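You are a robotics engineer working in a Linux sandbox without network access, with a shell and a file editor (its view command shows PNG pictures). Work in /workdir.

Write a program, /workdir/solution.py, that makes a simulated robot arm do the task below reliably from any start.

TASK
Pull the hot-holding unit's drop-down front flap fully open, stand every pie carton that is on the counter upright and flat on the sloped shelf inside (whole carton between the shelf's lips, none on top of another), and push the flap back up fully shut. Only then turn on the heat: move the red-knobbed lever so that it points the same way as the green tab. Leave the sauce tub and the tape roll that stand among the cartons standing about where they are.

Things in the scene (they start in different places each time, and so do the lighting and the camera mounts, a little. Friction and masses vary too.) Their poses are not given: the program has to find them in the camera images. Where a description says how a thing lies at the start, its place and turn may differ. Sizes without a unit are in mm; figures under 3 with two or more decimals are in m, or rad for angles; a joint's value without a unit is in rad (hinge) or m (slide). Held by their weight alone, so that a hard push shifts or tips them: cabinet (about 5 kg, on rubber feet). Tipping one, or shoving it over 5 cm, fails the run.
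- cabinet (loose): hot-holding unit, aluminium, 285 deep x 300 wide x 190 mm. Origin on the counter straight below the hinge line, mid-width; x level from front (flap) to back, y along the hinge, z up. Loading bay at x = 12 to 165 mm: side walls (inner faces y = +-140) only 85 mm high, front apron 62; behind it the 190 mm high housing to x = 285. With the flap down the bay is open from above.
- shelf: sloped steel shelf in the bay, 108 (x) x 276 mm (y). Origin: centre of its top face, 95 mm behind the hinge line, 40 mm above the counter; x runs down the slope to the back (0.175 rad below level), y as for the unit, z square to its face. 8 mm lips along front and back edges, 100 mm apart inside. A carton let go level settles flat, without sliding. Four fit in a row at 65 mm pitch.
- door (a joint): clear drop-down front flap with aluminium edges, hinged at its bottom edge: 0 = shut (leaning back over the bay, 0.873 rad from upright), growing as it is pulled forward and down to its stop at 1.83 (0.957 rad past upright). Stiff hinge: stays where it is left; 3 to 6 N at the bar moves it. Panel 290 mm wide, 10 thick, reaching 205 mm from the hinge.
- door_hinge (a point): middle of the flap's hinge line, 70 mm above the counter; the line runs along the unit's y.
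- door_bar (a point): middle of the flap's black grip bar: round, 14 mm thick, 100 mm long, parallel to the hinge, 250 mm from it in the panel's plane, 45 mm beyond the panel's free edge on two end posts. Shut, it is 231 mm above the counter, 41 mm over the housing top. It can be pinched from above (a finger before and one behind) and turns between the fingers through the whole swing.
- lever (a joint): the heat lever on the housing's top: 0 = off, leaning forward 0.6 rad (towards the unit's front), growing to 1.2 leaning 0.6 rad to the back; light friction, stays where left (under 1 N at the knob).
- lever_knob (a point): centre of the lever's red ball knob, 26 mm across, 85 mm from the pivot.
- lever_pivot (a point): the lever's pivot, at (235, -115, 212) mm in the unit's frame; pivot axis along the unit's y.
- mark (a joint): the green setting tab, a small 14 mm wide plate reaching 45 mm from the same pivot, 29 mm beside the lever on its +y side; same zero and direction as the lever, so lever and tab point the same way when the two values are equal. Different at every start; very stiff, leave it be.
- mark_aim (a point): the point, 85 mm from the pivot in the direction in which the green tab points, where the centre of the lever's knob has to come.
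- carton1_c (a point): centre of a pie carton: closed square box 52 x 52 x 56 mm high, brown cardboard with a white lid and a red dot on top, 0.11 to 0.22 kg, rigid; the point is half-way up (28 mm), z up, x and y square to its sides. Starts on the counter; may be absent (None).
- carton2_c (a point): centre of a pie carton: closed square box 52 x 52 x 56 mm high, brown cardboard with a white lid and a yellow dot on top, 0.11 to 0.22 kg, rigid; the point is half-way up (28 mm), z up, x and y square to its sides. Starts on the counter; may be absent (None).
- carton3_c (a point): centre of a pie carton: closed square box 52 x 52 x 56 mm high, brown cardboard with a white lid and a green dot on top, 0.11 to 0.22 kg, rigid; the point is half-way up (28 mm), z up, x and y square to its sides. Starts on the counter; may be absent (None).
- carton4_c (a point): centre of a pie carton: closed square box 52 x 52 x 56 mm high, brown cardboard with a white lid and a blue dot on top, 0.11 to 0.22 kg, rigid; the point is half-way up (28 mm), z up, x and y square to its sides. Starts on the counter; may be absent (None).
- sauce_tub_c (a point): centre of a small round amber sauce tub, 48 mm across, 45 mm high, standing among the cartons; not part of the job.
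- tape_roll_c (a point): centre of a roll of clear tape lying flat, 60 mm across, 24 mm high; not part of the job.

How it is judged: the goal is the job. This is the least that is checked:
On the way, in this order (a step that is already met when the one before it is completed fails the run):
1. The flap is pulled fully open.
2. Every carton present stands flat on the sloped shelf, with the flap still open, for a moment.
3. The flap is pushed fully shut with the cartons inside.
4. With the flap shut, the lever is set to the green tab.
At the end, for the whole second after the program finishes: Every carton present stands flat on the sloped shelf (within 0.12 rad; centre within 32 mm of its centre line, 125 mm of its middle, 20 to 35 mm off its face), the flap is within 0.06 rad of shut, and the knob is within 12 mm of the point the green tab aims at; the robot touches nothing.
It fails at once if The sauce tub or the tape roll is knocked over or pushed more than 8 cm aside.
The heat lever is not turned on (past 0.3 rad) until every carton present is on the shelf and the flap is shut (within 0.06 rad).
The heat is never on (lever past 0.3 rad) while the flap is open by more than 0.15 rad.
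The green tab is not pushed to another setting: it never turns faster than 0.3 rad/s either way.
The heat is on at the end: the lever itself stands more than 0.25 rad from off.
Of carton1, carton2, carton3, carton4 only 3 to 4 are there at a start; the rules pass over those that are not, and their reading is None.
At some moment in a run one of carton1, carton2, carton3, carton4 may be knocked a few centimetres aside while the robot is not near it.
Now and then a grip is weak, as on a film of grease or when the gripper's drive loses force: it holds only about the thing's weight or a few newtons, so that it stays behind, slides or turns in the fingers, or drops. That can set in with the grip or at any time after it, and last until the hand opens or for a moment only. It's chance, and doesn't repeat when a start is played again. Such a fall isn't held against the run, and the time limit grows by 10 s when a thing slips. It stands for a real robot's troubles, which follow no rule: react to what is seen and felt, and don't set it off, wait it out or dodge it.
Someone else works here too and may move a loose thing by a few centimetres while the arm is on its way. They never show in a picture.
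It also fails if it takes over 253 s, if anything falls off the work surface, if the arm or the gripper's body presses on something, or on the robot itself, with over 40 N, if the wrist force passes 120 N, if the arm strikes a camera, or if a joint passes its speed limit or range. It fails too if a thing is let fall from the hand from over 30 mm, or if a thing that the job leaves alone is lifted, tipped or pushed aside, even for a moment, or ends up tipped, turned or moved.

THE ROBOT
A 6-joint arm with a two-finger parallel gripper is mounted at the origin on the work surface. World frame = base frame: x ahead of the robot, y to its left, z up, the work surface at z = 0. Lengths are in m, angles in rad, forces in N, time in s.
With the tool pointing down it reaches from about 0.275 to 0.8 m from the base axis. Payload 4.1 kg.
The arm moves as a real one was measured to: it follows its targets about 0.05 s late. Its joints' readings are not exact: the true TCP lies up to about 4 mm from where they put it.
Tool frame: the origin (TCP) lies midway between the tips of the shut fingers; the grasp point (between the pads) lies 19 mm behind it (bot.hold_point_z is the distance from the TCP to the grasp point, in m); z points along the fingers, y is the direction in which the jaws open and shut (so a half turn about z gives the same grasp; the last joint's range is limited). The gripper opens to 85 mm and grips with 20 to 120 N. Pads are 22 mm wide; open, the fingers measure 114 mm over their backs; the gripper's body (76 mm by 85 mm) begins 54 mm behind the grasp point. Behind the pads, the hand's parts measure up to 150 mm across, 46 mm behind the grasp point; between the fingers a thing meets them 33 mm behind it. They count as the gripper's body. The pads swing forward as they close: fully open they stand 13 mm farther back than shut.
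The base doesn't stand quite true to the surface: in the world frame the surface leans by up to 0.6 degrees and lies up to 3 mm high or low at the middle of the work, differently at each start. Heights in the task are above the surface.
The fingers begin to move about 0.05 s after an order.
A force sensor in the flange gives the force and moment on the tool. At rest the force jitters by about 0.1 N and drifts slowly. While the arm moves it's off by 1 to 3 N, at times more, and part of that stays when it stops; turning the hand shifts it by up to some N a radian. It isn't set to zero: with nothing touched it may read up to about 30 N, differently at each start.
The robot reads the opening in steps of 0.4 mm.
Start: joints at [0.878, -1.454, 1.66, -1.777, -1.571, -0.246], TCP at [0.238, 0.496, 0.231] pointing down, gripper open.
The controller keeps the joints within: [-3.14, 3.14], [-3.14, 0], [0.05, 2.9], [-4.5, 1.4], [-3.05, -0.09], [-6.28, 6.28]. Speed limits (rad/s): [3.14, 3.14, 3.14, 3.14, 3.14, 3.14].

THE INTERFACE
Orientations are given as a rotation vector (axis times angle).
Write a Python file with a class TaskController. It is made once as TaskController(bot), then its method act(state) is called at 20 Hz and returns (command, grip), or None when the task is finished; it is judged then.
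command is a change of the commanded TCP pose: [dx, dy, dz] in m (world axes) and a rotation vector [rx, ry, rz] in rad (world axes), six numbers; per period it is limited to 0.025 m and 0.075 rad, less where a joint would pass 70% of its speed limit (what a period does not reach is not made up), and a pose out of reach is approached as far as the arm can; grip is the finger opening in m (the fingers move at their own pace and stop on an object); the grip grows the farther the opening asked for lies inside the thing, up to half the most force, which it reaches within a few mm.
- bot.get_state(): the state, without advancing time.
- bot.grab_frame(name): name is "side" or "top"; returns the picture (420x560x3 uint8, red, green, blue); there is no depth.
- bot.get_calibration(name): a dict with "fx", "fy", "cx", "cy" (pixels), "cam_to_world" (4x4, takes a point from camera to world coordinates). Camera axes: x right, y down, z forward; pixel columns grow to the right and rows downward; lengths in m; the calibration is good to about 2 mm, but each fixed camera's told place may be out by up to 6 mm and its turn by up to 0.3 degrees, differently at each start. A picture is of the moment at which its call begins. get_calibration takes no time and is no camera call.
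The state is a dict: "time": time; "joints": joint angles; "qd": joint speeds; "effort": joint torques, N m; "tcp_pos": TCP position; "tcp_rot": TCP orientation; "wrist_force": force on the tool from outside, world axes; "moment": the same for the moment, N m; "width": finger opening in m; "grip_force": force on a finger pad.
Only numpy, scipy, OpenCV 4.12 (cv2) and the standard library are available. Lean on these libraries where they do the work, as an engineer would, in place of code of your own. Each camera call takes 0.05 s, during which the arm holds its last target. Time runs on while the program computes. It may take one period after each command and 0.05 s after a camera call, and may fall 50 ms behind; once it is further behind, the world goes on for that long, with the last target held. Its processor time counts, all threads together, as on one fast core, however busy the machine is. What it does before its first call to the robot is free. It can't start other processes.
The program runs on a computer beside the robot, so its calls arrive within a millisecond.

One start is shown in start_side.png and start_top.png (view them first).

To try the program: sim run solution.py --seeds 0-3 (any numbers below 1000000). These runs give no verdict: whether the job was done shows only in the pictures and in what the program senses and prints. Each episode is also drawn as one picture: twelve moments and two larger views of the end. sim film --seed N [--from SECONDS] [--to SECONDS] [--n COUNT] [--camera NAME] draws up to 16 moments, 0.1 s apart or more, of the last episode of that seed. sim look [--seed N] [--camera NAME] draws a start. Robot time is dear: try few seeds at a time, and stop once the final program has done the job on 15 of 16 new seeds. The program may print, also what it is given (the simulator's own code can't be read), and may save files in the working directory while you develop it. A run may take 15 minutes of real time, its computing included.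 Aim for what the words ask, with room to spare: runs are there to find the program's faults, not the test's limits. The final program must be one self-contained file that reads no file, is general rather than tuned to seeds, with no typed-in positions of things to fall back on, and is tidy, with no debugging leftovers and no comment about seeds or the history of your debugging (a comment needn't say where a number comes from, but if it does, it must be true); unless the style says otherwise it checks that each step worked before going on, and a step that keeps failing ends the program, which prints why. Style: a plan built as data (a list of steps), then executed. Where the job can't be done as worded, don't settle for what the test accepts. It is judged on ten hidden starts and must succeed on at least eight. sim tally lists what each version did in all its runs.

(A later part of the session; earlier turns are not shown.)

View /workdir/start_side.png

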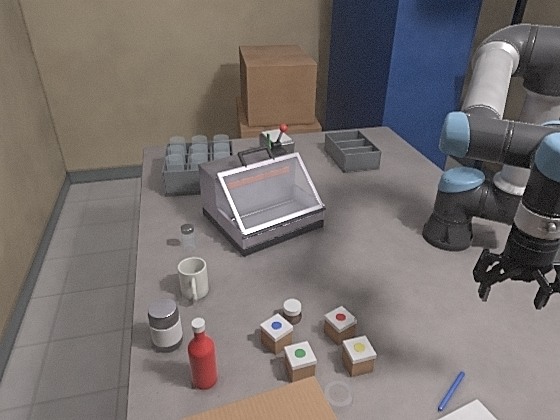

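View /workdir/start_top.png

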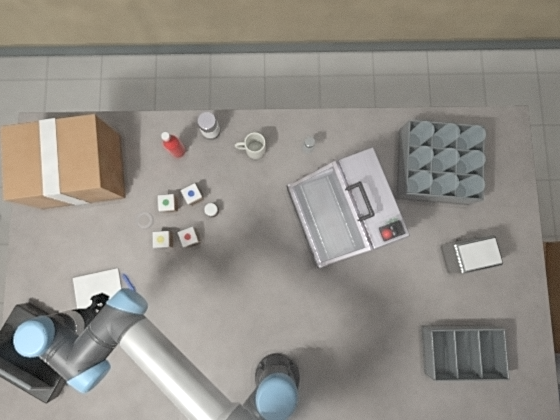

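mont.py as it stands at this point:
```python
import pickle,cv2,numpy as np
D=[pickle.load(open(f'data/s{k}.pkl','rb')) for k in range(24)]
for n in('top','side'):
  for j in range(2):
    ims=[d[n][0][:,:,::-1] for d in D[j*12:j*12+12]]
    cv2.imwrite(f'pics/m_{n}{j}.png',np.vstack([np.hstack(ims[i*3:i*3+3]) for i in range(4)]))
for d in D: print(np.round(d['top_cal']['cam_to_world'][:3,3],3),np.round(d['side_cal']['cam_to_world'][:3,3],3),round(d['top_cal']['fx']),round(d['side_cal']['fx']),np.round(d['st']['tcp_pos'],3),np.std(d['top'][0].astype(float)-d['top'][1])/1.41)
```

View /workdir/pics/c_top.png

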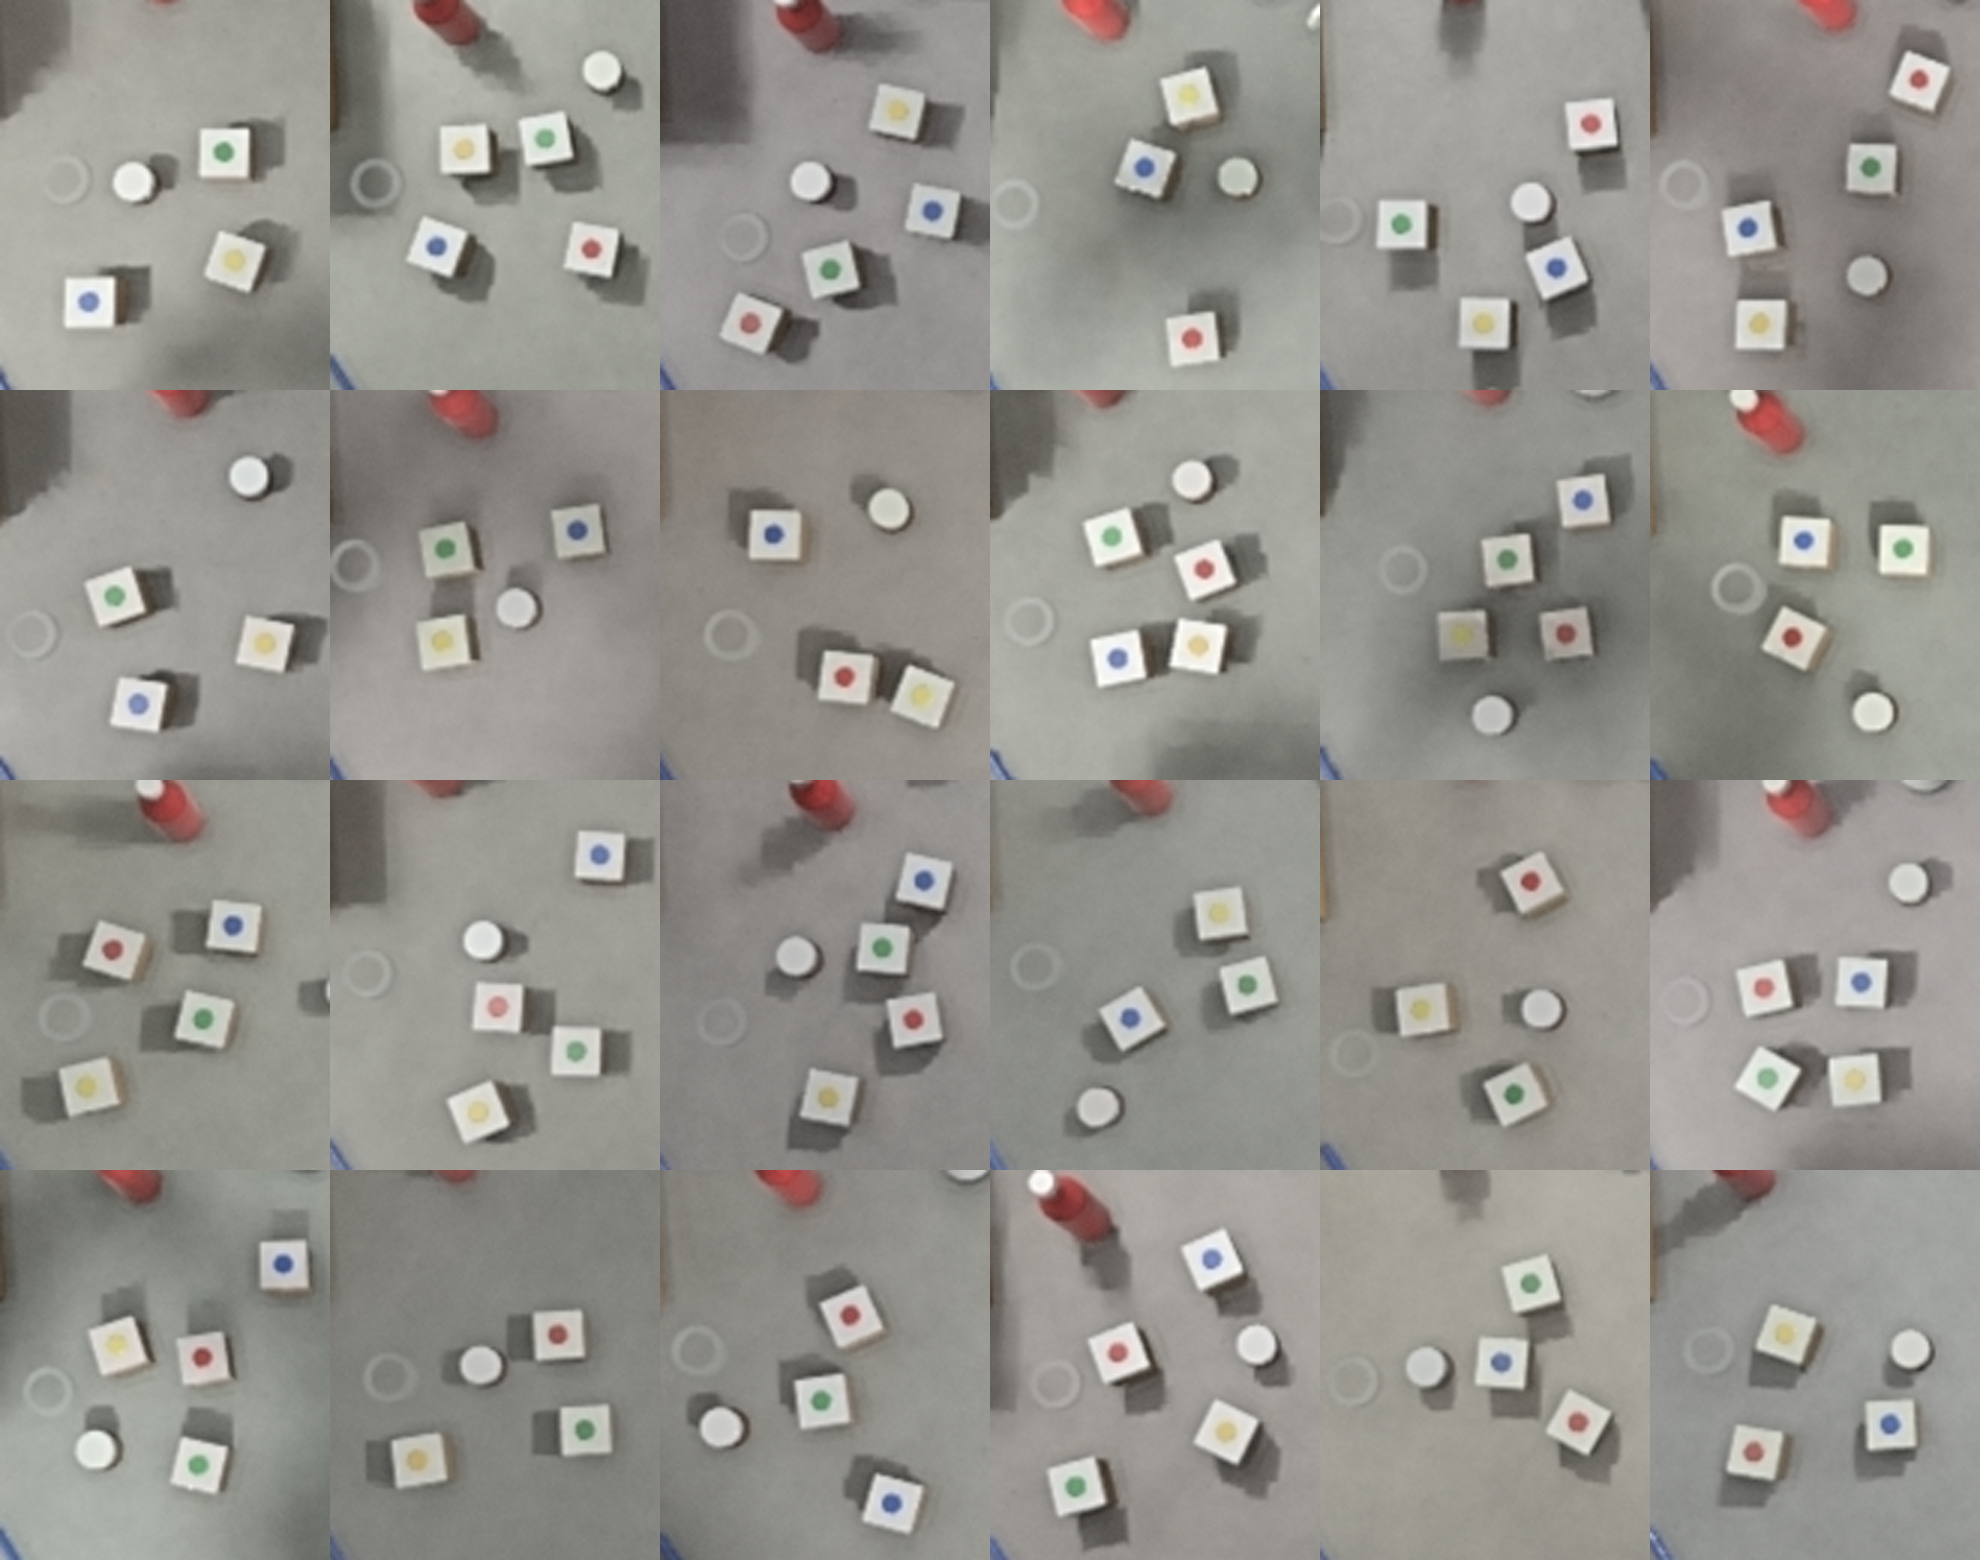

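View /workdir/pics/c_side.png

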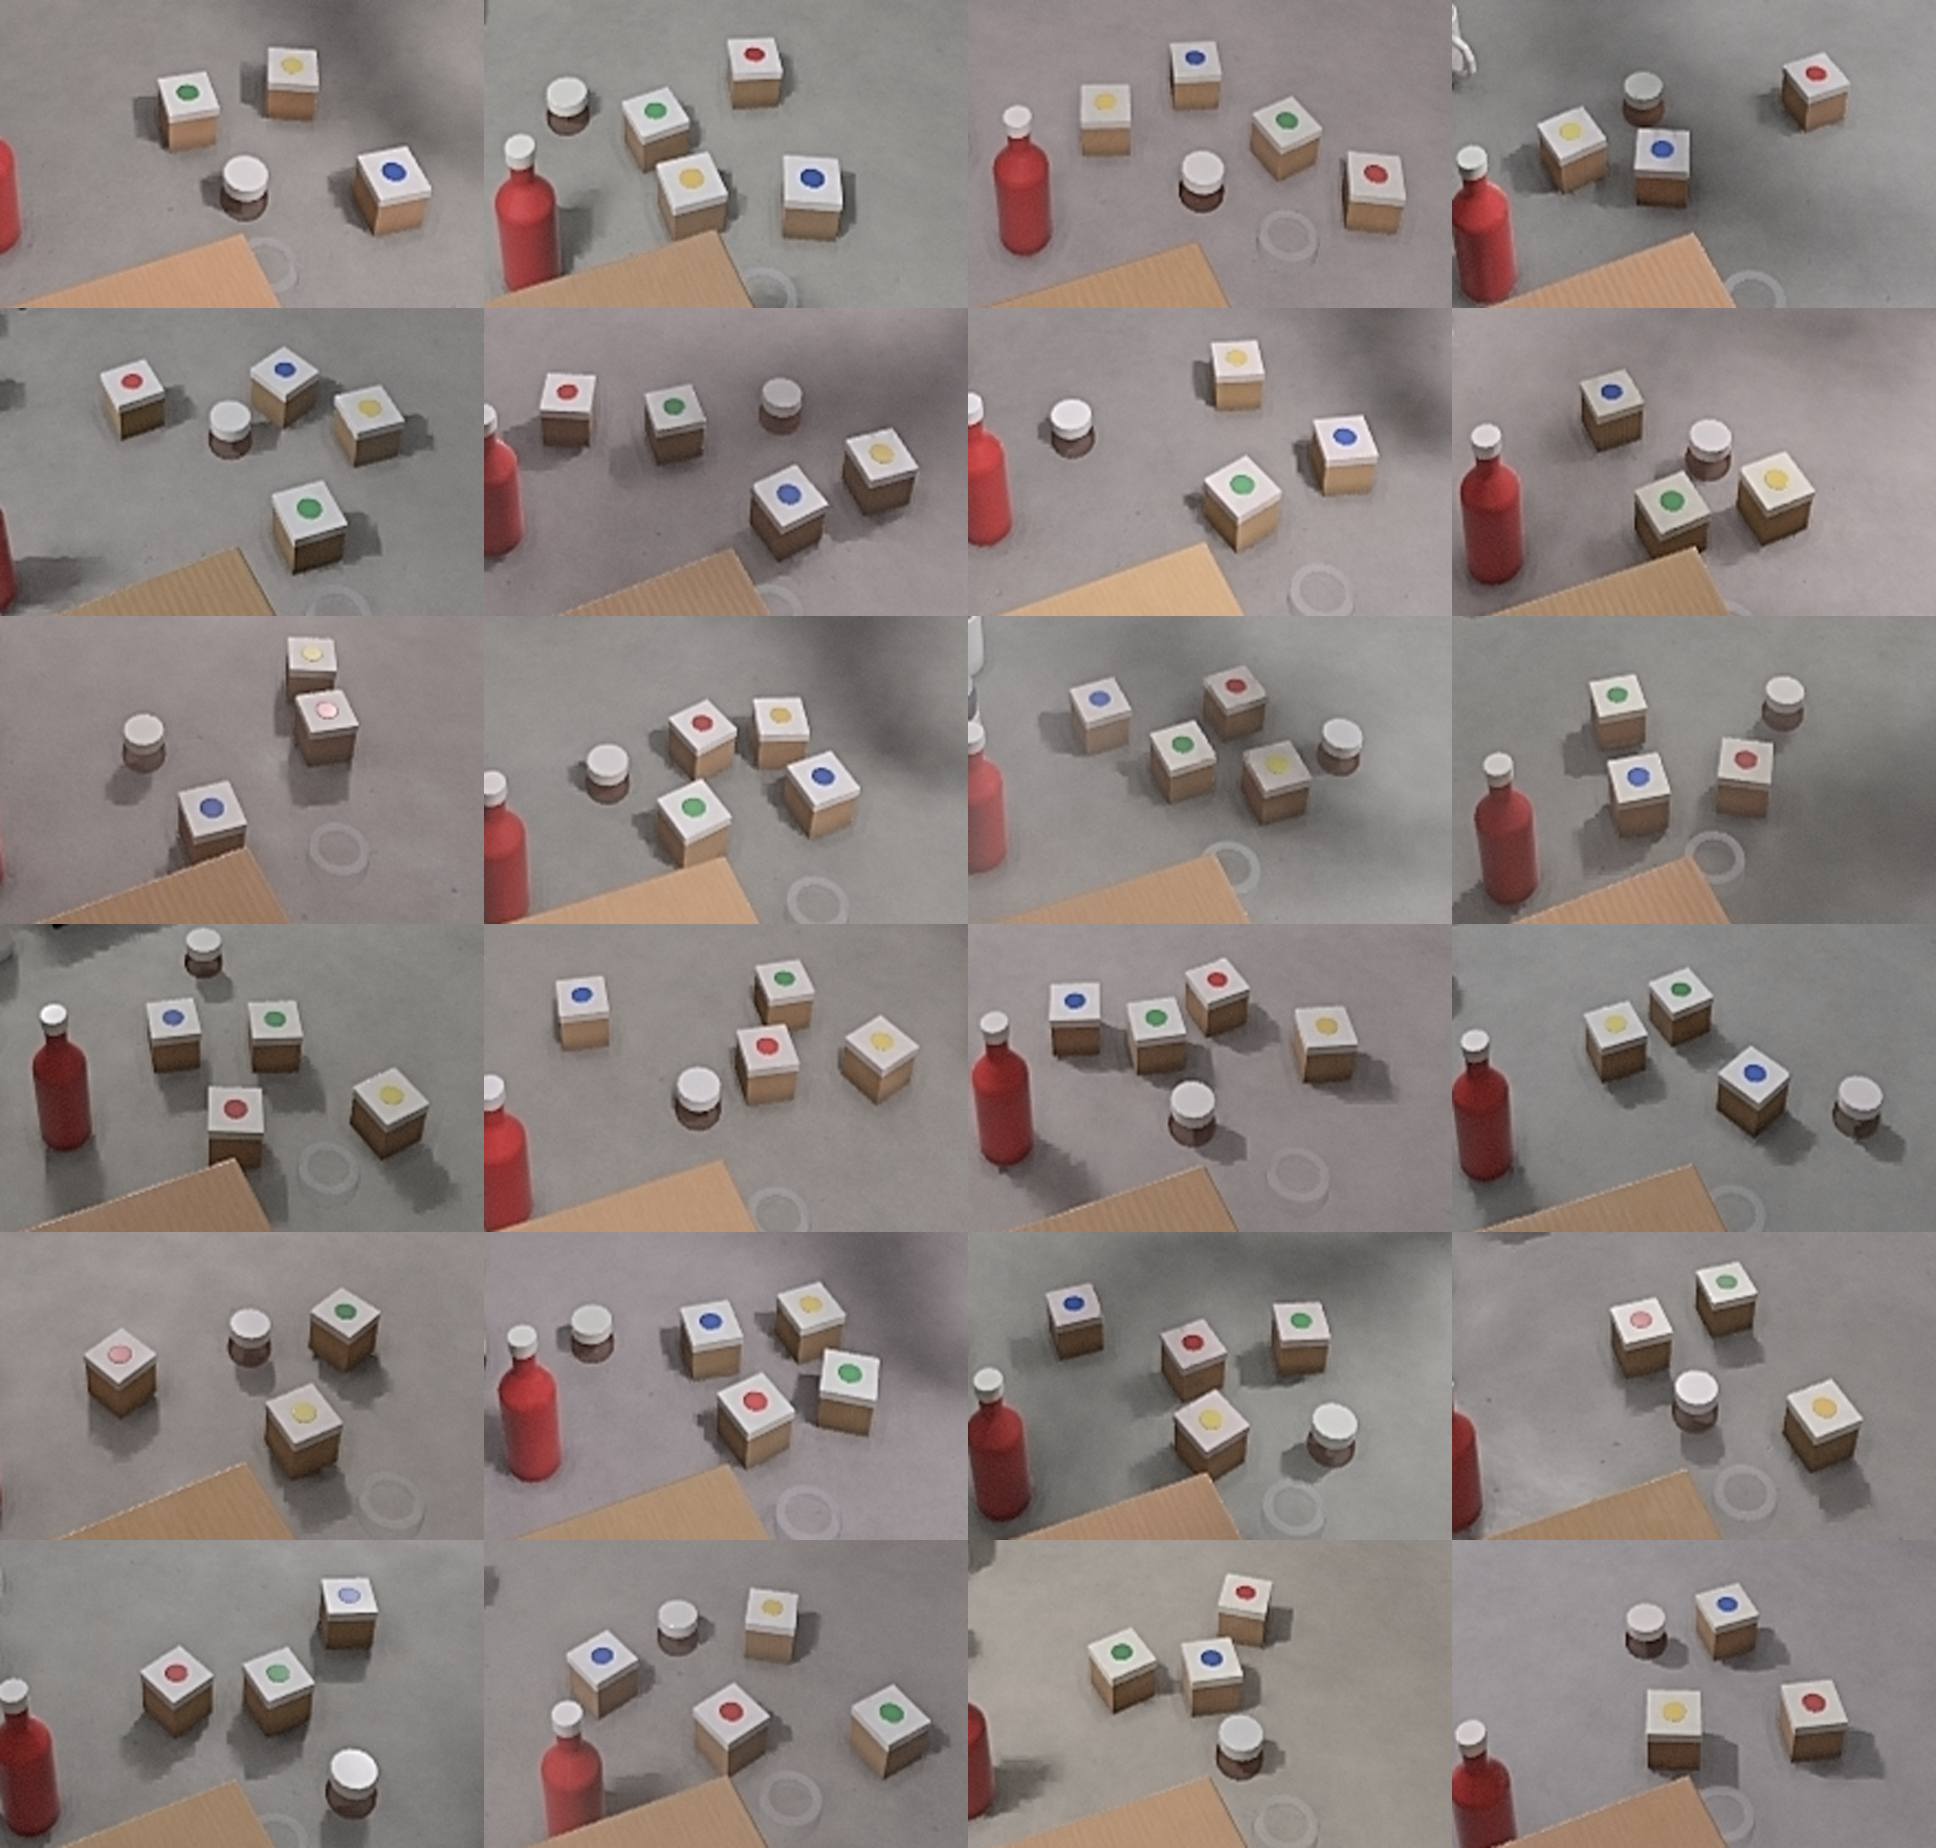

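```bash
cd /workdir; mkdir -p src; cat > src/a_head.py <<'E'
"""Load pie cartons into a hot-holding unit, shut its flap and set the heat.

The job is a list of steps (see make_plan).  Each step is a generator that
yields one robot command per period, looks before it touches anything, checks
its own result and raises Retry when that is not as it should be.

Lengths are in m, angles in rad; drawings of parts are written in mm.
"""
import copy
from collections import namedtuple

import cv2
import numpy as np
from scipy.ndimage import map_coordinates, maximum_filter
from scipy.optimize import least_squares
from scipy.spatial.transform import Rotation

MM = 1e-3
PERIOD = 0.05
UP = np.array([0.0, 0.0, 1.0])

# The unit, in its own frame.
HINGE = np.array([0, 0, 70]) * MM
BAR_RADIUS = 250 * MM
FLAP_LEAN = 0.873
FLAP_SHUT, FLAP_OPEN = 0.0, 1.83
PIVOT = np.array([235, -115, 212]) * MM
LEVER_LENGTH, LEVER_LEAN, LEVER_RANGE = 85 * MM, 0.6, 1.2
KNOB_SIZE = 26 * MM
SHELF_CENTRE = np.array([95, 0, 40]) * MM
SHELF_SLOPE = 0.175
BAY_HALF_WIDTH = 140 * MM

# The loose things.
CARTON_WIDTH, CARTON_HEIGHT = 52 * MM, 56 * MM
DOT_RADIUS = 11 * MM
DOT_HUES = {"red": 0.0, "yellow": 0.95, "green": 2.35, "blue": -2.35}
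TUB_RADIUS, TUB_HEIGHT = 24 * MM, 45 * MM
TAPE_RADIUS, TAPE_HEIGHT = 30 * MM, 24 * MM


class Retry(Exception):
    """A step did not have the result it should have had."""


# ---------------------------------------------------------------- geometry

def rigid(shift=(0, 0, 0), turn=(0, 0, 0)):
    pose = np.eye(4)
    pose[:3, :3] = Rotation.from_rotvec(turn).as_matrix()
    pose[:3, 3] = shift
    return pose


def planar(x, y, yaw, z=0.0):
    return rigid((x, y, z), (0, 0, yaw))


def apply(pose, points):
    return np.asarray(points) @ pose[:3, :3].T + pose[:3, 3]


def unapply(pose, points):
    return (np.asarray(points) - pose[:3, 3]) @ pose[:3, :3]


def wrap(angle, period=2 * np.pi):
    return (angle + period / 2) % period - period / 2


def heading(pose):
    return np.arctan2(pose[1, 0], pose[0, 0])


def flap_frame(angle):
    """The flap in the unit's frame: z from the hinge to the bar, x inwards."""
    return rigid(HINGE, (0, FLAP_LEAN - angle, 0))


def lever_frame(angle):
    """The lever or the tab in the unit's frame: z from the pivot outwards."""
    return rigid(PIVOT, (0, angle - LEVER_LEAN, 0))


def bar_point(angle):
    return apply(flap_frame(angle), BAR_RADIUS * UP)


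def knob_point(angle):
    return apply(lever_frame(angle), LEVER_LENGTH * UP)


SHELF = rigid(SHELF_CENTRE, (0, SHELF_SLOPE, 0))

E
cat > src/b_vis.py <<'E'

# ---------------------------------------------------------------- pictures

class Camera:
    def __init__(self, calibration):
        self.focal = np.array([calibration["fx"], calibration["fy"]])
        self.centre = np.array([calibration["cx"], calibration["cy"]])
        self.told = np.array(calibration["cam_to_world"])
        self.pose = self.told

    def correct(self, error):
        """Shift and turn the camera away from its told pose."""
        self.pose = self.told @ rigid(error[:3], error[3:])

    def project(self, points):
        local = unapply(self.pose, points)
        return local[..., :2] / local[..., 2:] * self.focal + self.centre

    def on_plane(self, pixel, plane):
        """Where a pixel's ray meets the x-y plane of a frame, in that frame."""
        eye = unapply(plane, self.pose[:3, 3])
        ahead = np.append((pixel - self.centre) / self.focal, 1.0)
        ray = unapply(plane, apply(self.pose, ahead)) - eye
        return eye - ray * eye[2] / ray[2]


def sample(image, pixels):
    """Bilinear samples of a one-channel image at (column, row) positions."""
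    return map_coordinates(image, [pixels[..., 1], pixels[..., 0]], order=1, mode="nearest")


def blur(image, sigma):
    return cv2.GaussianBlur(image, (0, 0), sigma)


def chroma(rgb):
    """Colour without brightness, as a complex number whose angle is the hue."""
    red, green, blue = np.moveaxis(rgb, -1, 0)
    return (red - (green + blue) / 2 + 0.866j * (green - blue)) / (rgb.mean(-1) + 20)


class Picture:
    def __init__(self, camera, frames):
        self.camera = camera
        self.rgb = np.mean(frames, axis=0, dtype=np.float32)
        self.grey = blur(cv2.cvtColor(self.rgb, cv2.COLOR_RGB2GRAY), 0.6)

    def colours(self, points):
        """The colours seen at a two-dimensional array of world points."""
        pixels = self.camera.project(points).astype(np.float32)
        return cv2.remap(self.rgb, pixels, None, cv2.INTER_LINEAR, borderMode=cv2.BORDER_REPLICATE)


class PlanView:
    """A picture redrawn to scale on a rectangle in the x-y plane of a frame."""
    STEP = 2 * MM

    def __init__(self, picture, plane, low, high):
        self.low = np.asarray(low, float)
        x, y = np.meshgrid(*(np.arange(a, b, self.STEP) for a, b in zip(low, high)))
        self.xy = np.stack([x, y], -1)
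        self.rgb = picture.colours(apply(plane, np.stack([x, y, 0 * x], -1)))
        self.light = np.log(self.rgb.mean(-1) + 20)
        self.chroma = chroma(self.rgb)

    def annulus_mean(self, image, inner, outer):
        reach = int(outer / self.STEP) + 1
        radius = np.hypot(*np.mgrid[-reach:reach + 1, -reach:reach + 1]) * self.STEP
        kernel = ((radius >= inner) & (radius <= outer)).astype(np.float32)
        mean = lambda part: cv2.filter2D(np.ascontiguousarray(part), -1, kernel / kernel.sum())
        return mean(image.real) + 1j * mean(image.imag) if np.iscomplexobj(image) else mean(image)

    def peaks(self, score, least):
        """Cells (row, column) at which a score peaks, the highest first."""
        cells = np.argwhere((score > least) & (score == maximum_filter(score, 9)))
        return sorted(map(tuple, cells), key=lambda cell: -score[cell])

    def centroid(self, weight, cell, radius):
        """The centre of the blob of high weight around a cell."""
        reach = int(radius / self.STEP) + 1
        window = tuple(slice(max(i - reach, 0), i + reach + 1) for i in cell)
        xy, weight = self.xy[window], weight[window]
        near = np.linalg.norm(xy - self.xy[cell], axis=-1) <= radius
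        level = np.percentile(weight[near], 85)
        mass = np.clip(weight[near], 0.3 * level, 0.7 * level) - 0.3 * level + 1e-9
        return np.average(xy[near], axis=0, weights=mass)

    def around(self, image, xy, offsets):
        return sample(image, (xy + offsets - self.low) / self.STEP)


def circle(radius, count=16):
    angles = np.arange(count) * 2 * np.pi / count
    return radius * np.stack([np.cos(angles), np.sin(angles)], -1)


def find_spots(view, hue, radius):
    """Round spots of one hue: (contrast, x-y, cell), the strongest first."""
    tint = (view.chroma * np.exp(-1j * hue)).real.astype(np.float32)
    inside = view.annulus_mean(tint, 0, 0.8 * radius)
    score = inside - view.annulus_mean(tint, 1.4 * radius, 2 * radius)
    spots = []
    for cell in view.peaks(score, 0.06)[:12]:
        rim = view.around(tint, view.xy[cell], circle(1.7 * radius))
        centre = view.centroid(tint - np.median(rim), cell, 1.6 * radius)
        spots.append((inside[cell] - np.sort(rim)[-2], centre, cell))
    return sorted(spots, key=lambda spot: -spot[0])


def find_dot(view, colour):
    """The x-y of a coloured dot with an even white lid around it, or None."""
    for contrast, xy, _ in find_spots(view, DOT_HUES[colour], DOT_RADIUS):
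        lid, dot = circle(19 * MM), circle(5 * MM, 8)
        lid_tint, dot_tint = (view.around(view.chroma, xy, ring) for ring in (lid, dot))
        lid_light, dot_light = (view.around(view.light, xy, ring) for ring in (lid, dot))
        white = np.median(lid_tint.real) + 1j * np.median(lid_tint.imag)
        tint = dot_tint.mean() - white
        if (contrast > 0.06 and abs(white) < 0.2
                and abs(wrap(np.angle(tint) - DOT_HUES[colour])) < 0.45
                and np.percentile(abs(lid_tint - white), 75) < 0.04 + 0.12 * abs(tint)
                and np.ptp(np.percentile(lid_light, [20, 80])) < 0.25
                and np.median(lid_light) > max(dot_light.mean() - 0.2, np.log(90))):
            return xy
    return None


# ------------------------------------------------------------- wire models

EDGE, DARK_SIDE, DARK_LINE, BRIGHT_LINE = range(4)
Wires = namedtuple("Wires", "middle half kind side facing")
Matches = namedtuple("Matches", "points normals offsets weights")


def wires(lines, piece=30):
    """Cut lines (start, end, kind, dark side, facing), in mm, into short pieces.

    A line is looked for only by a camera that stands in its facing direction.
    """
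    rows = []
    for start, end, kind, side, facing in lines:
        start, span = np.array(start, float), np.subtract(end, start)
        count = max(round(np.linalg.norm(span) / piece), 1)
        rows += [((start + span * (i + 0.5) / count) * MM, span / count / 2 * MM, kind, side, facing)
                 for i in range(count)]
    return Wires(*(np.array(column) for column in zip(*rows)))


def moved(model, pose):
    turn = pose[:3, :3].T
    return Wires(apply(pose, model.middle), model.half @ turn, model.kind,
                 model.side @ turn, model.facing @ turn)


def joined(*models):
    return Wires(*(np.concatenate(column) for column in zip(*models)))


def body_wires():
    anywhere, top, front = (0, 0, 0), (0, 0, 1), (-1, 0, 0)
    lines = [
        ((285, -150, 190), (285, 150, 190), EDGE, anywhere, top),
        ((12, -150, 24), (12, 150, 24), DARK_SIDE, (0, 0, -1), front),
        ((12, -150, 0), (12, 150, 0), DARK_SIDE, top, front),
        # The lever's black base plate.
        ((200, -137, 194), (200, -93, 194), DARK_SIDE, (1, 0, 0), top),
        ((270, -137, 194), (270, -93, 194), DARK_SIDE, front, top),
        ((200, -137, 194), (270, -137, 194), DARK_SIDE, (0, 1, 0), top),
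    ]
    for y in (-150, 150):
        out = (0, np.sign(y), 0)
        lines += [
            ((165, y, 190), (285, y, 190), EDGE, anywhere, top),
            ((12, y, 24), (285, y, 24), DARK_SIDE, (0, 0, -1), out),
            ((12, y, 0), (285, y, 0), DARK_SIDE, top, out),
            ((285, y, 24), (285, y, 190), EDGE, anywhere, out),
            ((165, y, 95), (165, y, 180), EDGE, anywhere, out),
        ]
    return wires(lines)


def flap_wires():
    anywhere = (0, 0, 0)
    handle = [((0, -45, 250), (0, 45, 250))] + [((0, y, 212), (0, y, 242)) for y in (-50, 50)]
    frame = [((0, -135, 199), (0, 135, 199))] + [((0, y, 20), (0, y, 190)) for y in (-139, 139)]
    return joined(wires([(a, b, DARK_LINE, anywhere, anywhere) for a, b in handle], 12),
                  wires([(a, b, BRIGHT_LINE, anywhere, anywhere) for a, b in frame]))


BODY, FLAP = body_wires(), flap_wires()


def unit_wires(flap):
    return joined(BODY, moved(FLAP, flap_frame(flap)))


def lay_out(camera, model):
    """Which wires a camera sees, their pixels, half spans and normals (dark to bright)."""
    sight = camera.pose[:3, 3] - model.middle
    sight /= np.linalg.norm(sight, axis=-1, keepdims=True)
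    pixels = camera.project(model.middle)
    along = camera.project(model.middle + model.half) - pixels
    length = np.linalg.norm(along, axis=-1, keepdims=True)
    normals = along[:, ::-1] * [1, -1] / length
    dark = camera.project(model.middle + MM * model.side) - pixels
    normals[(normals * dark).sum(-1) > 0] *= -1
    seen = ((sight * model.facing).sum(-1) >= 0.25 * np.abs(model.facing).max(-1)) & (length[:, 0] > 0.7)
    return seen, pixels, along, normals


def wire_response(grey_at, kind):
    """Contrast of each wire, given the grey values at offsets along its normal."""
    near_low, near_high = grey_at(-0.8), grey_at(0.8)
    far_low, far_high = grey_at(-3.2), grey_at(3.2)
    core = (near_low + near_high) / 2
    step = (near_high - near_low) / (core + 60)
    ridge = (core - (far_low + far_high) / 2) / (core + 60)
    uneven = 0.25 * abs(far_high - far_low) / (core + 60)
    return np.select([kind == EDGE, kind == DARK_SIDE, kind == DARK_LINE],
                     [abs(step), step, -ridge - uneven], ridge - uneven)


def wire_scores(pictures, model, poses):
    """How well a model agrees with the pictures (0 to 1), at each of similar poses."""
    poses = np.asarray(poses)
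    points = np.einsum("pij,wj->pwi", poses[:, :3, :3], model.middle) + poses[:, None, :3, 3]
    typical = moved(model, poses[len(poses) // 2])
    scores = []
    for picture in pictures:
        seen, _, _, normals = lay_out(picture.camera, typical)
        pixels = picture.camera.project(points[:, seen]).astype(np.float32)
        normals = normals[seen].astype(np.float32)
        grey_at = lambda offset: cv2.remap(picture.grey, pixels + offset * normals, None, cv2.INTER_LINEAR)
        scores.append(np.tanh(wire_response(grey_at, model.kind[seen]).clip(0) / 0.12))
    return np.hstack(scores).mean(-1)


def match_wires(picture, model, pose, reach):
    """Find each wire in a picture, up to `reach` pixels from where it should be."""
    seen, pixels, along, normals = lay_out(picture.camera, moved(model, pose))
    pixels, along, normals = pixels[seen], along[seen], normals[seen]
    offsets = np.arange(-reach, reach + 0.01, 0.1)
    spots = (pixels[:, None, None] + offsets[None, :, None, None] * normals[:, None, None]
             + np.linspace(-0.8, 0.8, 5)[None, None, :, None] * along[:, None, None])
    spots = spots.reshape(len(pixels), -1, 2).astype(np.float32)

    def grey_at(offset):
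        shifted = spots + offset * normals[:, None].astype(np.float32)
        return cv2.remap(picture.grey, shifted, None, cv2.INTER_CUBIC).reshape(len(pixels), -1, 5).mean(-1)

    kind = model.kind[seen]
    response = wire_response(grey_at, kind[:, None])
    best = response.argmax(1)
    weights = np.tanh(response.max(1).clip(0) / 0.1) * np.where(kind == BRIGHT_LINE, 0.4, 1.0)
    weights[(best == 0) | (best == len(offsets) - 1)] = 0
    return Matches(model.middle[seen], normals, (pixels * normals).sum(-1) + offsets[best], weights)


def wire_errors(camera, matches, pose):
    pixels = camera.project(apply(pose, matches.points))
    return matches.weights * ((pixels * matches.normals).sum(-1) - matches.offsets)

E
cat > t1.py <<'E'
import pickle,time,sys
exec(open('src/a_head.py').read()+open('src/b_vis.py').read())
D=[pickle.load(open(f'data/s{k}.pkl','rb')) for k in range(24)]
R0=pickle.load(open('R0.pkl','rb'))
def pics(d): return [Picture(Camera(d[n+'_cal']),d[n]) for n in('top','side')]
M=unit_wires(0)
def fit(P,p):
    g=np.arange(-.03,.031,.003)
    for pic in P[:1]:
      best=(-1,)
      for a in np.arange(-.1,.11,.015):
        C=[planar(p[0]+x,p[1]+y,p[2]+a) for x in g for y in g]; s=wire_scores([pic],M,C); i=s.argmax()
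        if s[i]>best[0]: best=(s[i],np.r_[C[i][:2,3],p[2]+a])
    p=best[1]
    for r in(3,2,1.5,1.5):
        m=match_wires(P[0],M,planar(*p),r)
        p=least_squares(lambda p:wire_errors(P[0].camera,m,planar(*p)),p,loss='cauchy',f_scale=.4,x_scale=.01).x
    return p,best[0]
if __name__=='__main__':
  out=[];T=[]
  for d,r in zip(D,R0):
    P=pics(d)
    p,s=fit(P,r[0]); q,s2=fit(P[1:],p)
    dots=[]
    for c in DOT_HUES:
        a,b=[find_dot(PlanView(pic,planar(0,0,0,.056),(.15,-.5),(.9,.7)),c) for pic in P]
        dots.append(f'{c[0]}:'+('-' if a is None and b is None else str(np.round((b-a)*1e3)) if a is not None and b is not None else f'ONE {a} {b}'))
    print(np.round(p,3),round(s,2),np.round((q-p)*1e3,1),round(s2,2),*dots); out.append((p,q))
  pickle.dump(out,open('R1.pkl','wb'))
  for j in(0,1):
    E=[]
    for d,o in zip(D,out):
        pic=pics(d)[j]; m=match_wires(pic,M,planar(*o[j]),2.5); e=wire_errors(pic.camera,m._replace(weights=1),planar(*o[j]))
        seen=lay_out(pic.camera,moved(M,planar(*o[j])))[0]; x=np.full((2,len(seen)),np.nan); x[0,seen]=np.where(m.weights>.2,e,np.nan); x[1,seen]=m.weights; E.append(x)
    E=np.array(E); key=[tuple(np.round(np.r_[np.cross(m,h/np.linalg.norm(h))*1e3,h/np.linalg.norm(h)],1)) for m,h in zip(M.middle,M.half)]
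    for k in dict.fromkeys(key):
        i=[a for a,b in enumerate(key) if b==k]; e=E[:,0,i]
        if np.isfinite(e).any(): print(j,np.round(M.middle[i].mean(0)*1e3),k[3:]and np.array(k[3:]),M.kind[i[0]],'med %.2f mad %.2f w %.2f'%(np.nanmedian(e),np.nanmedian(abs(e-np.nanmedian(e))),np.nanmean(E[:,1,i])))
E
python3 t1.py
```

```text
[ 0.526 -0.077 -1.359] 0.71 [-10.6   0.5  19.6] 0.69 r:- y:[-8. -5.] g:[-8. -4.] b:[-9. -7.]
[ 0.507 -0.133 -1.201] 0.62 [ -1.2   3.5 -13.4] 0.7 r:[-1.  4.] y:[-1.  4.] g:[-1.  3.] b:[-1.  5.]
[ 0.52  -0.125 -1.329] 0.85 [ 1.1 17.7 10.8] 0.79 r:[3. 3.] y:[1. 5.] g:[3. 4.] b:[3. 6.]
[ 0.474 -0.085 -1.105] 0.8 [-1.  -3.8 -4. ] 0.7 r:[  4. -11.] y:[ 5. -8.] g:- b:[ 5. -9.]
[ 0.582 -0.04  -1.317] 0.58 [-0.7 -3.1 -6.8] 0.57 r:[ 2. -2.] y:[ 1. -2.] g:[ 1. -3.] b:[ 1. -2.]
[ 0.513 -0.119 -1.344] 0.68 [ 1.5 -0.7 21.2] 0.74 r:[5. 2.] y:[ 2. -3.] g:[4. 0.] b:[ 3. -1.]
[ 0.552 -0.108 -1.287] 0.7 [-0.4  0.2 19.4] 0.72 r:- y:[ 0. -1.] g:[-1. -3.] b:[-1. -3.]
[ 0.541 -0.116 -1.269] 0.63 [-7.7  5.4 14.4] 0.77 r:- y:[1. 2.] g:[2. 2.] b:[1. 2.]
[ 0.492 -0.132 -1.161] 0.69 [-9.  -7.2 13. ] 0.63 r:ONE [0.4393211  0.30061881] None y:[-6. -7.] g:- b:[-5. -5.]
[ 0.531 -0.104 -1.179] 0.78 [-7.8  7.4 33.3] 0.72 r:[-3.  9.] y:[-2.  7.] g:[-3.  8.] b:[-2.  6.]
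[ 0.517 -0.15  -1.316] 0.83 [-3.8 15.5  9.4] 0.62 r:[-3.  3.] y:[-4.  2.] g:[-3.  3.] b:[-2.  5.]
[ 0.508 -0.069 -1.372] 0.5 [ 4.8 -7.7 34. ] 0.55 r:[13. -1.] y:- g:[13. -1.] b:[13. -1.]
[ 0.551 -0.033 -1.308] 0.71 [-1.4 -1.1  7.4] 0.66 r:[-1. -4.] y:[-1. -4.] g:[-1. -5.] b:[-0. -5.]
[ 0.505 -0.11  -1.294] 0.68 [-10.7 -12.5  22.2] 0.66 r:[-10.  -8.] y:[-11. -10.] g:[-10.  -9.] b:[-9. -6.]
[ 0.501 -0.092 -1.131] 0.6 [ 10.3 -21.4 -17.1] 0.56 r:[ 6. -6.] y:[ 7. -5.] g:[ 6. -6.] b:[ 6. -7.]
[ 0.504 -0.133 -1.348] 0.61 [-8.9 11.3 14.6] 0.66 r:- y:[-2.  1.] g:[-2.  2.] b:[-2. -0.]
[ 0.504 -0.116 -1.267] 0.67 [ 2.8 -6.5 12.2] 0.63 r:[ 6. -4.] y:[ 5. -3.] g:[ 5. -5.] b:-
[ 0.54  -0.134 -1.259] 0.81 [  2.9 -11.7   8.8] 0.7 r:[  3. -15.] y:[  3. -15.] g:[  2. -14.] b:[  4. -15.]
[ 0.46  -0.105 -1.324] 0.55 [  0.4  14.7 -11.2] 0.82 r:[-1.  2.] y:[-2.  2.] g:[-1.  3.] b:[-1.  2.]
[ 0.532 -0.045 -1.33 ] 0.68 [-0.7 -2.3 -0.2] 0.64 r:[ 3. -9.] y:[ 2. -8.] g:[ 2. -7.] b:-
[ 0.462 -0.123 -1.219] 0.54 [ 6.1 -9.9  0.6] 0.6 r:[6. 1.] y:- g:[7. 2.] b:[7. 2.]
[ 0.484 -0.145 -1.184] 0.64 [-2.6  2.7  5.1] 0.61 r:[-1.  1.] y:[-2.  0.] g:[-2. -0.] b:[-2.  2.]
[ 0.499 -0.121 -1.328] 0.64 [-15.8   1.6  14.3] 0.67 r:[-9. -6.] y:- g:[-10.  -4.] b:[-10.  -5.]
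[ 0.504 -0.084 -1.328] 0.76 [-3.1 -2.1 10.3] 0.63 r:[-4. -3.] y:[-4. -2.] g:- b:[-3. -3.]
0 [285.   0. 190.] [0. 1. 0.] 0 med 0.00 mad 0.20 w 0.82
0 [ 200. -115.  194.] [0. 1. 0.] 1 med 0.60 mad 0.20 w 0.71
0 [ 270. -115.  194.] [0. 1. 0.] 1 med -0.90 mad 0.40 w 0.76
0 [ 235. -137.  194.] [1. 0. 0.] 1 med -0.15 mad 0.15 w 0.99
0 [ 225. -150.  190.] [1. 0. 0.] 0 med -0.50 mad 0.30 w 0.77
0 [225. 150. 190.] [1. 0. 0.] 0 med 0.70 mad 0.25 w 0.91
0 [192.   0. 231.] [0. 1. 0.] 2 med -0.20 mad 0.40 w 0.85
0 [174. -50. 216.] [0.8 0.  0.6] 2 med 0.00 mad 0.10 w 1.00
0 [174.  50. 216.] [0.8 0.  0.6] 2 med -0.20 mad 0.10 w 1.00
0 [152.   0. 198.] [0. 1. 0.] 3 med 0.00 mad 0.50 w 0.37
0 [  80. -139.  137.] [0.8 0.  0.6] 3 med 0.70 mad 0.50 w 0.12
0 [ 80. 139. 137.] [0.8 0.  0.6] 3 med 0.10 mad 1.10 w 0.14
1 [285.   0. 190.] [0. 1. 0.] 0 med -0.10 mad 0.70 w 0.74
1 [12.  0. 24.] [0. 1. 0.] 1 med -0.20 mad 0.20 w 0.95
1 [12.  0.  0.] [0. 1. 0.] 1 med -0.45 mad 0.45 w 0.97
1 [ 200. -115.  194.] [0. 1. 0.] 1 med -0.45 mad 0.45 w 0.92
1 [ 270. -115.  194.] [0. 1. 0.] 1 med -0.50 mad 0.40 w 0.47
1 [ 235. -137.  194.] [1. 0. 0.] 1 med -1.00 mad 0.50 w 0.91
1 [ 225. -150.  190.] [1. 0. 0.] 0 med -0.30 mad 0.70 w 0.70
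1 [225. 150. 190.] [1. 0. 0.] 0 med -0.50 mad 0.40 w 0.86
1 [148. 150.  24.] [1. 0. 0.] 1 med -0.50 mad 0.20 w 0.99
1 [148. 150.   0.] [1. 0. 0.] 1 med -0.00 mad 0.10 w 0.98
1 [285. 150. 107.] [0. 0. 1.] 0 med -0.40 mad 0.40 w 0.75
1 [165. 150. 137.] [0. 0. 1.] 0 med -1.10 mad 0.30 w 0.70
1 [192.   0. 231.] [0. 1. 0.] 2 med 1.20 mad 1.00 w 0.57
1 [174. -50. 216.] [0.8 0.  0.6] 2 med 0.60 mad 1.00 w 0.65
1 [174.  50. 216.] [0.8 0.  0.6] 2 med 0.70 mad 0.60 w 0.83
1 [152.   0. 198.] [0. 1. 0.] 3 med 1.80 mad 0.40 w 0.12
1 [  80. -139.  137.] [0.8 0.  0.6] 3 med 0.50 mad 0.70 w 0.29
1 [ 80. 139. 137.] [0.8 0.  0.6] 3 med -0.30 mad 0.40 w 0.39
```

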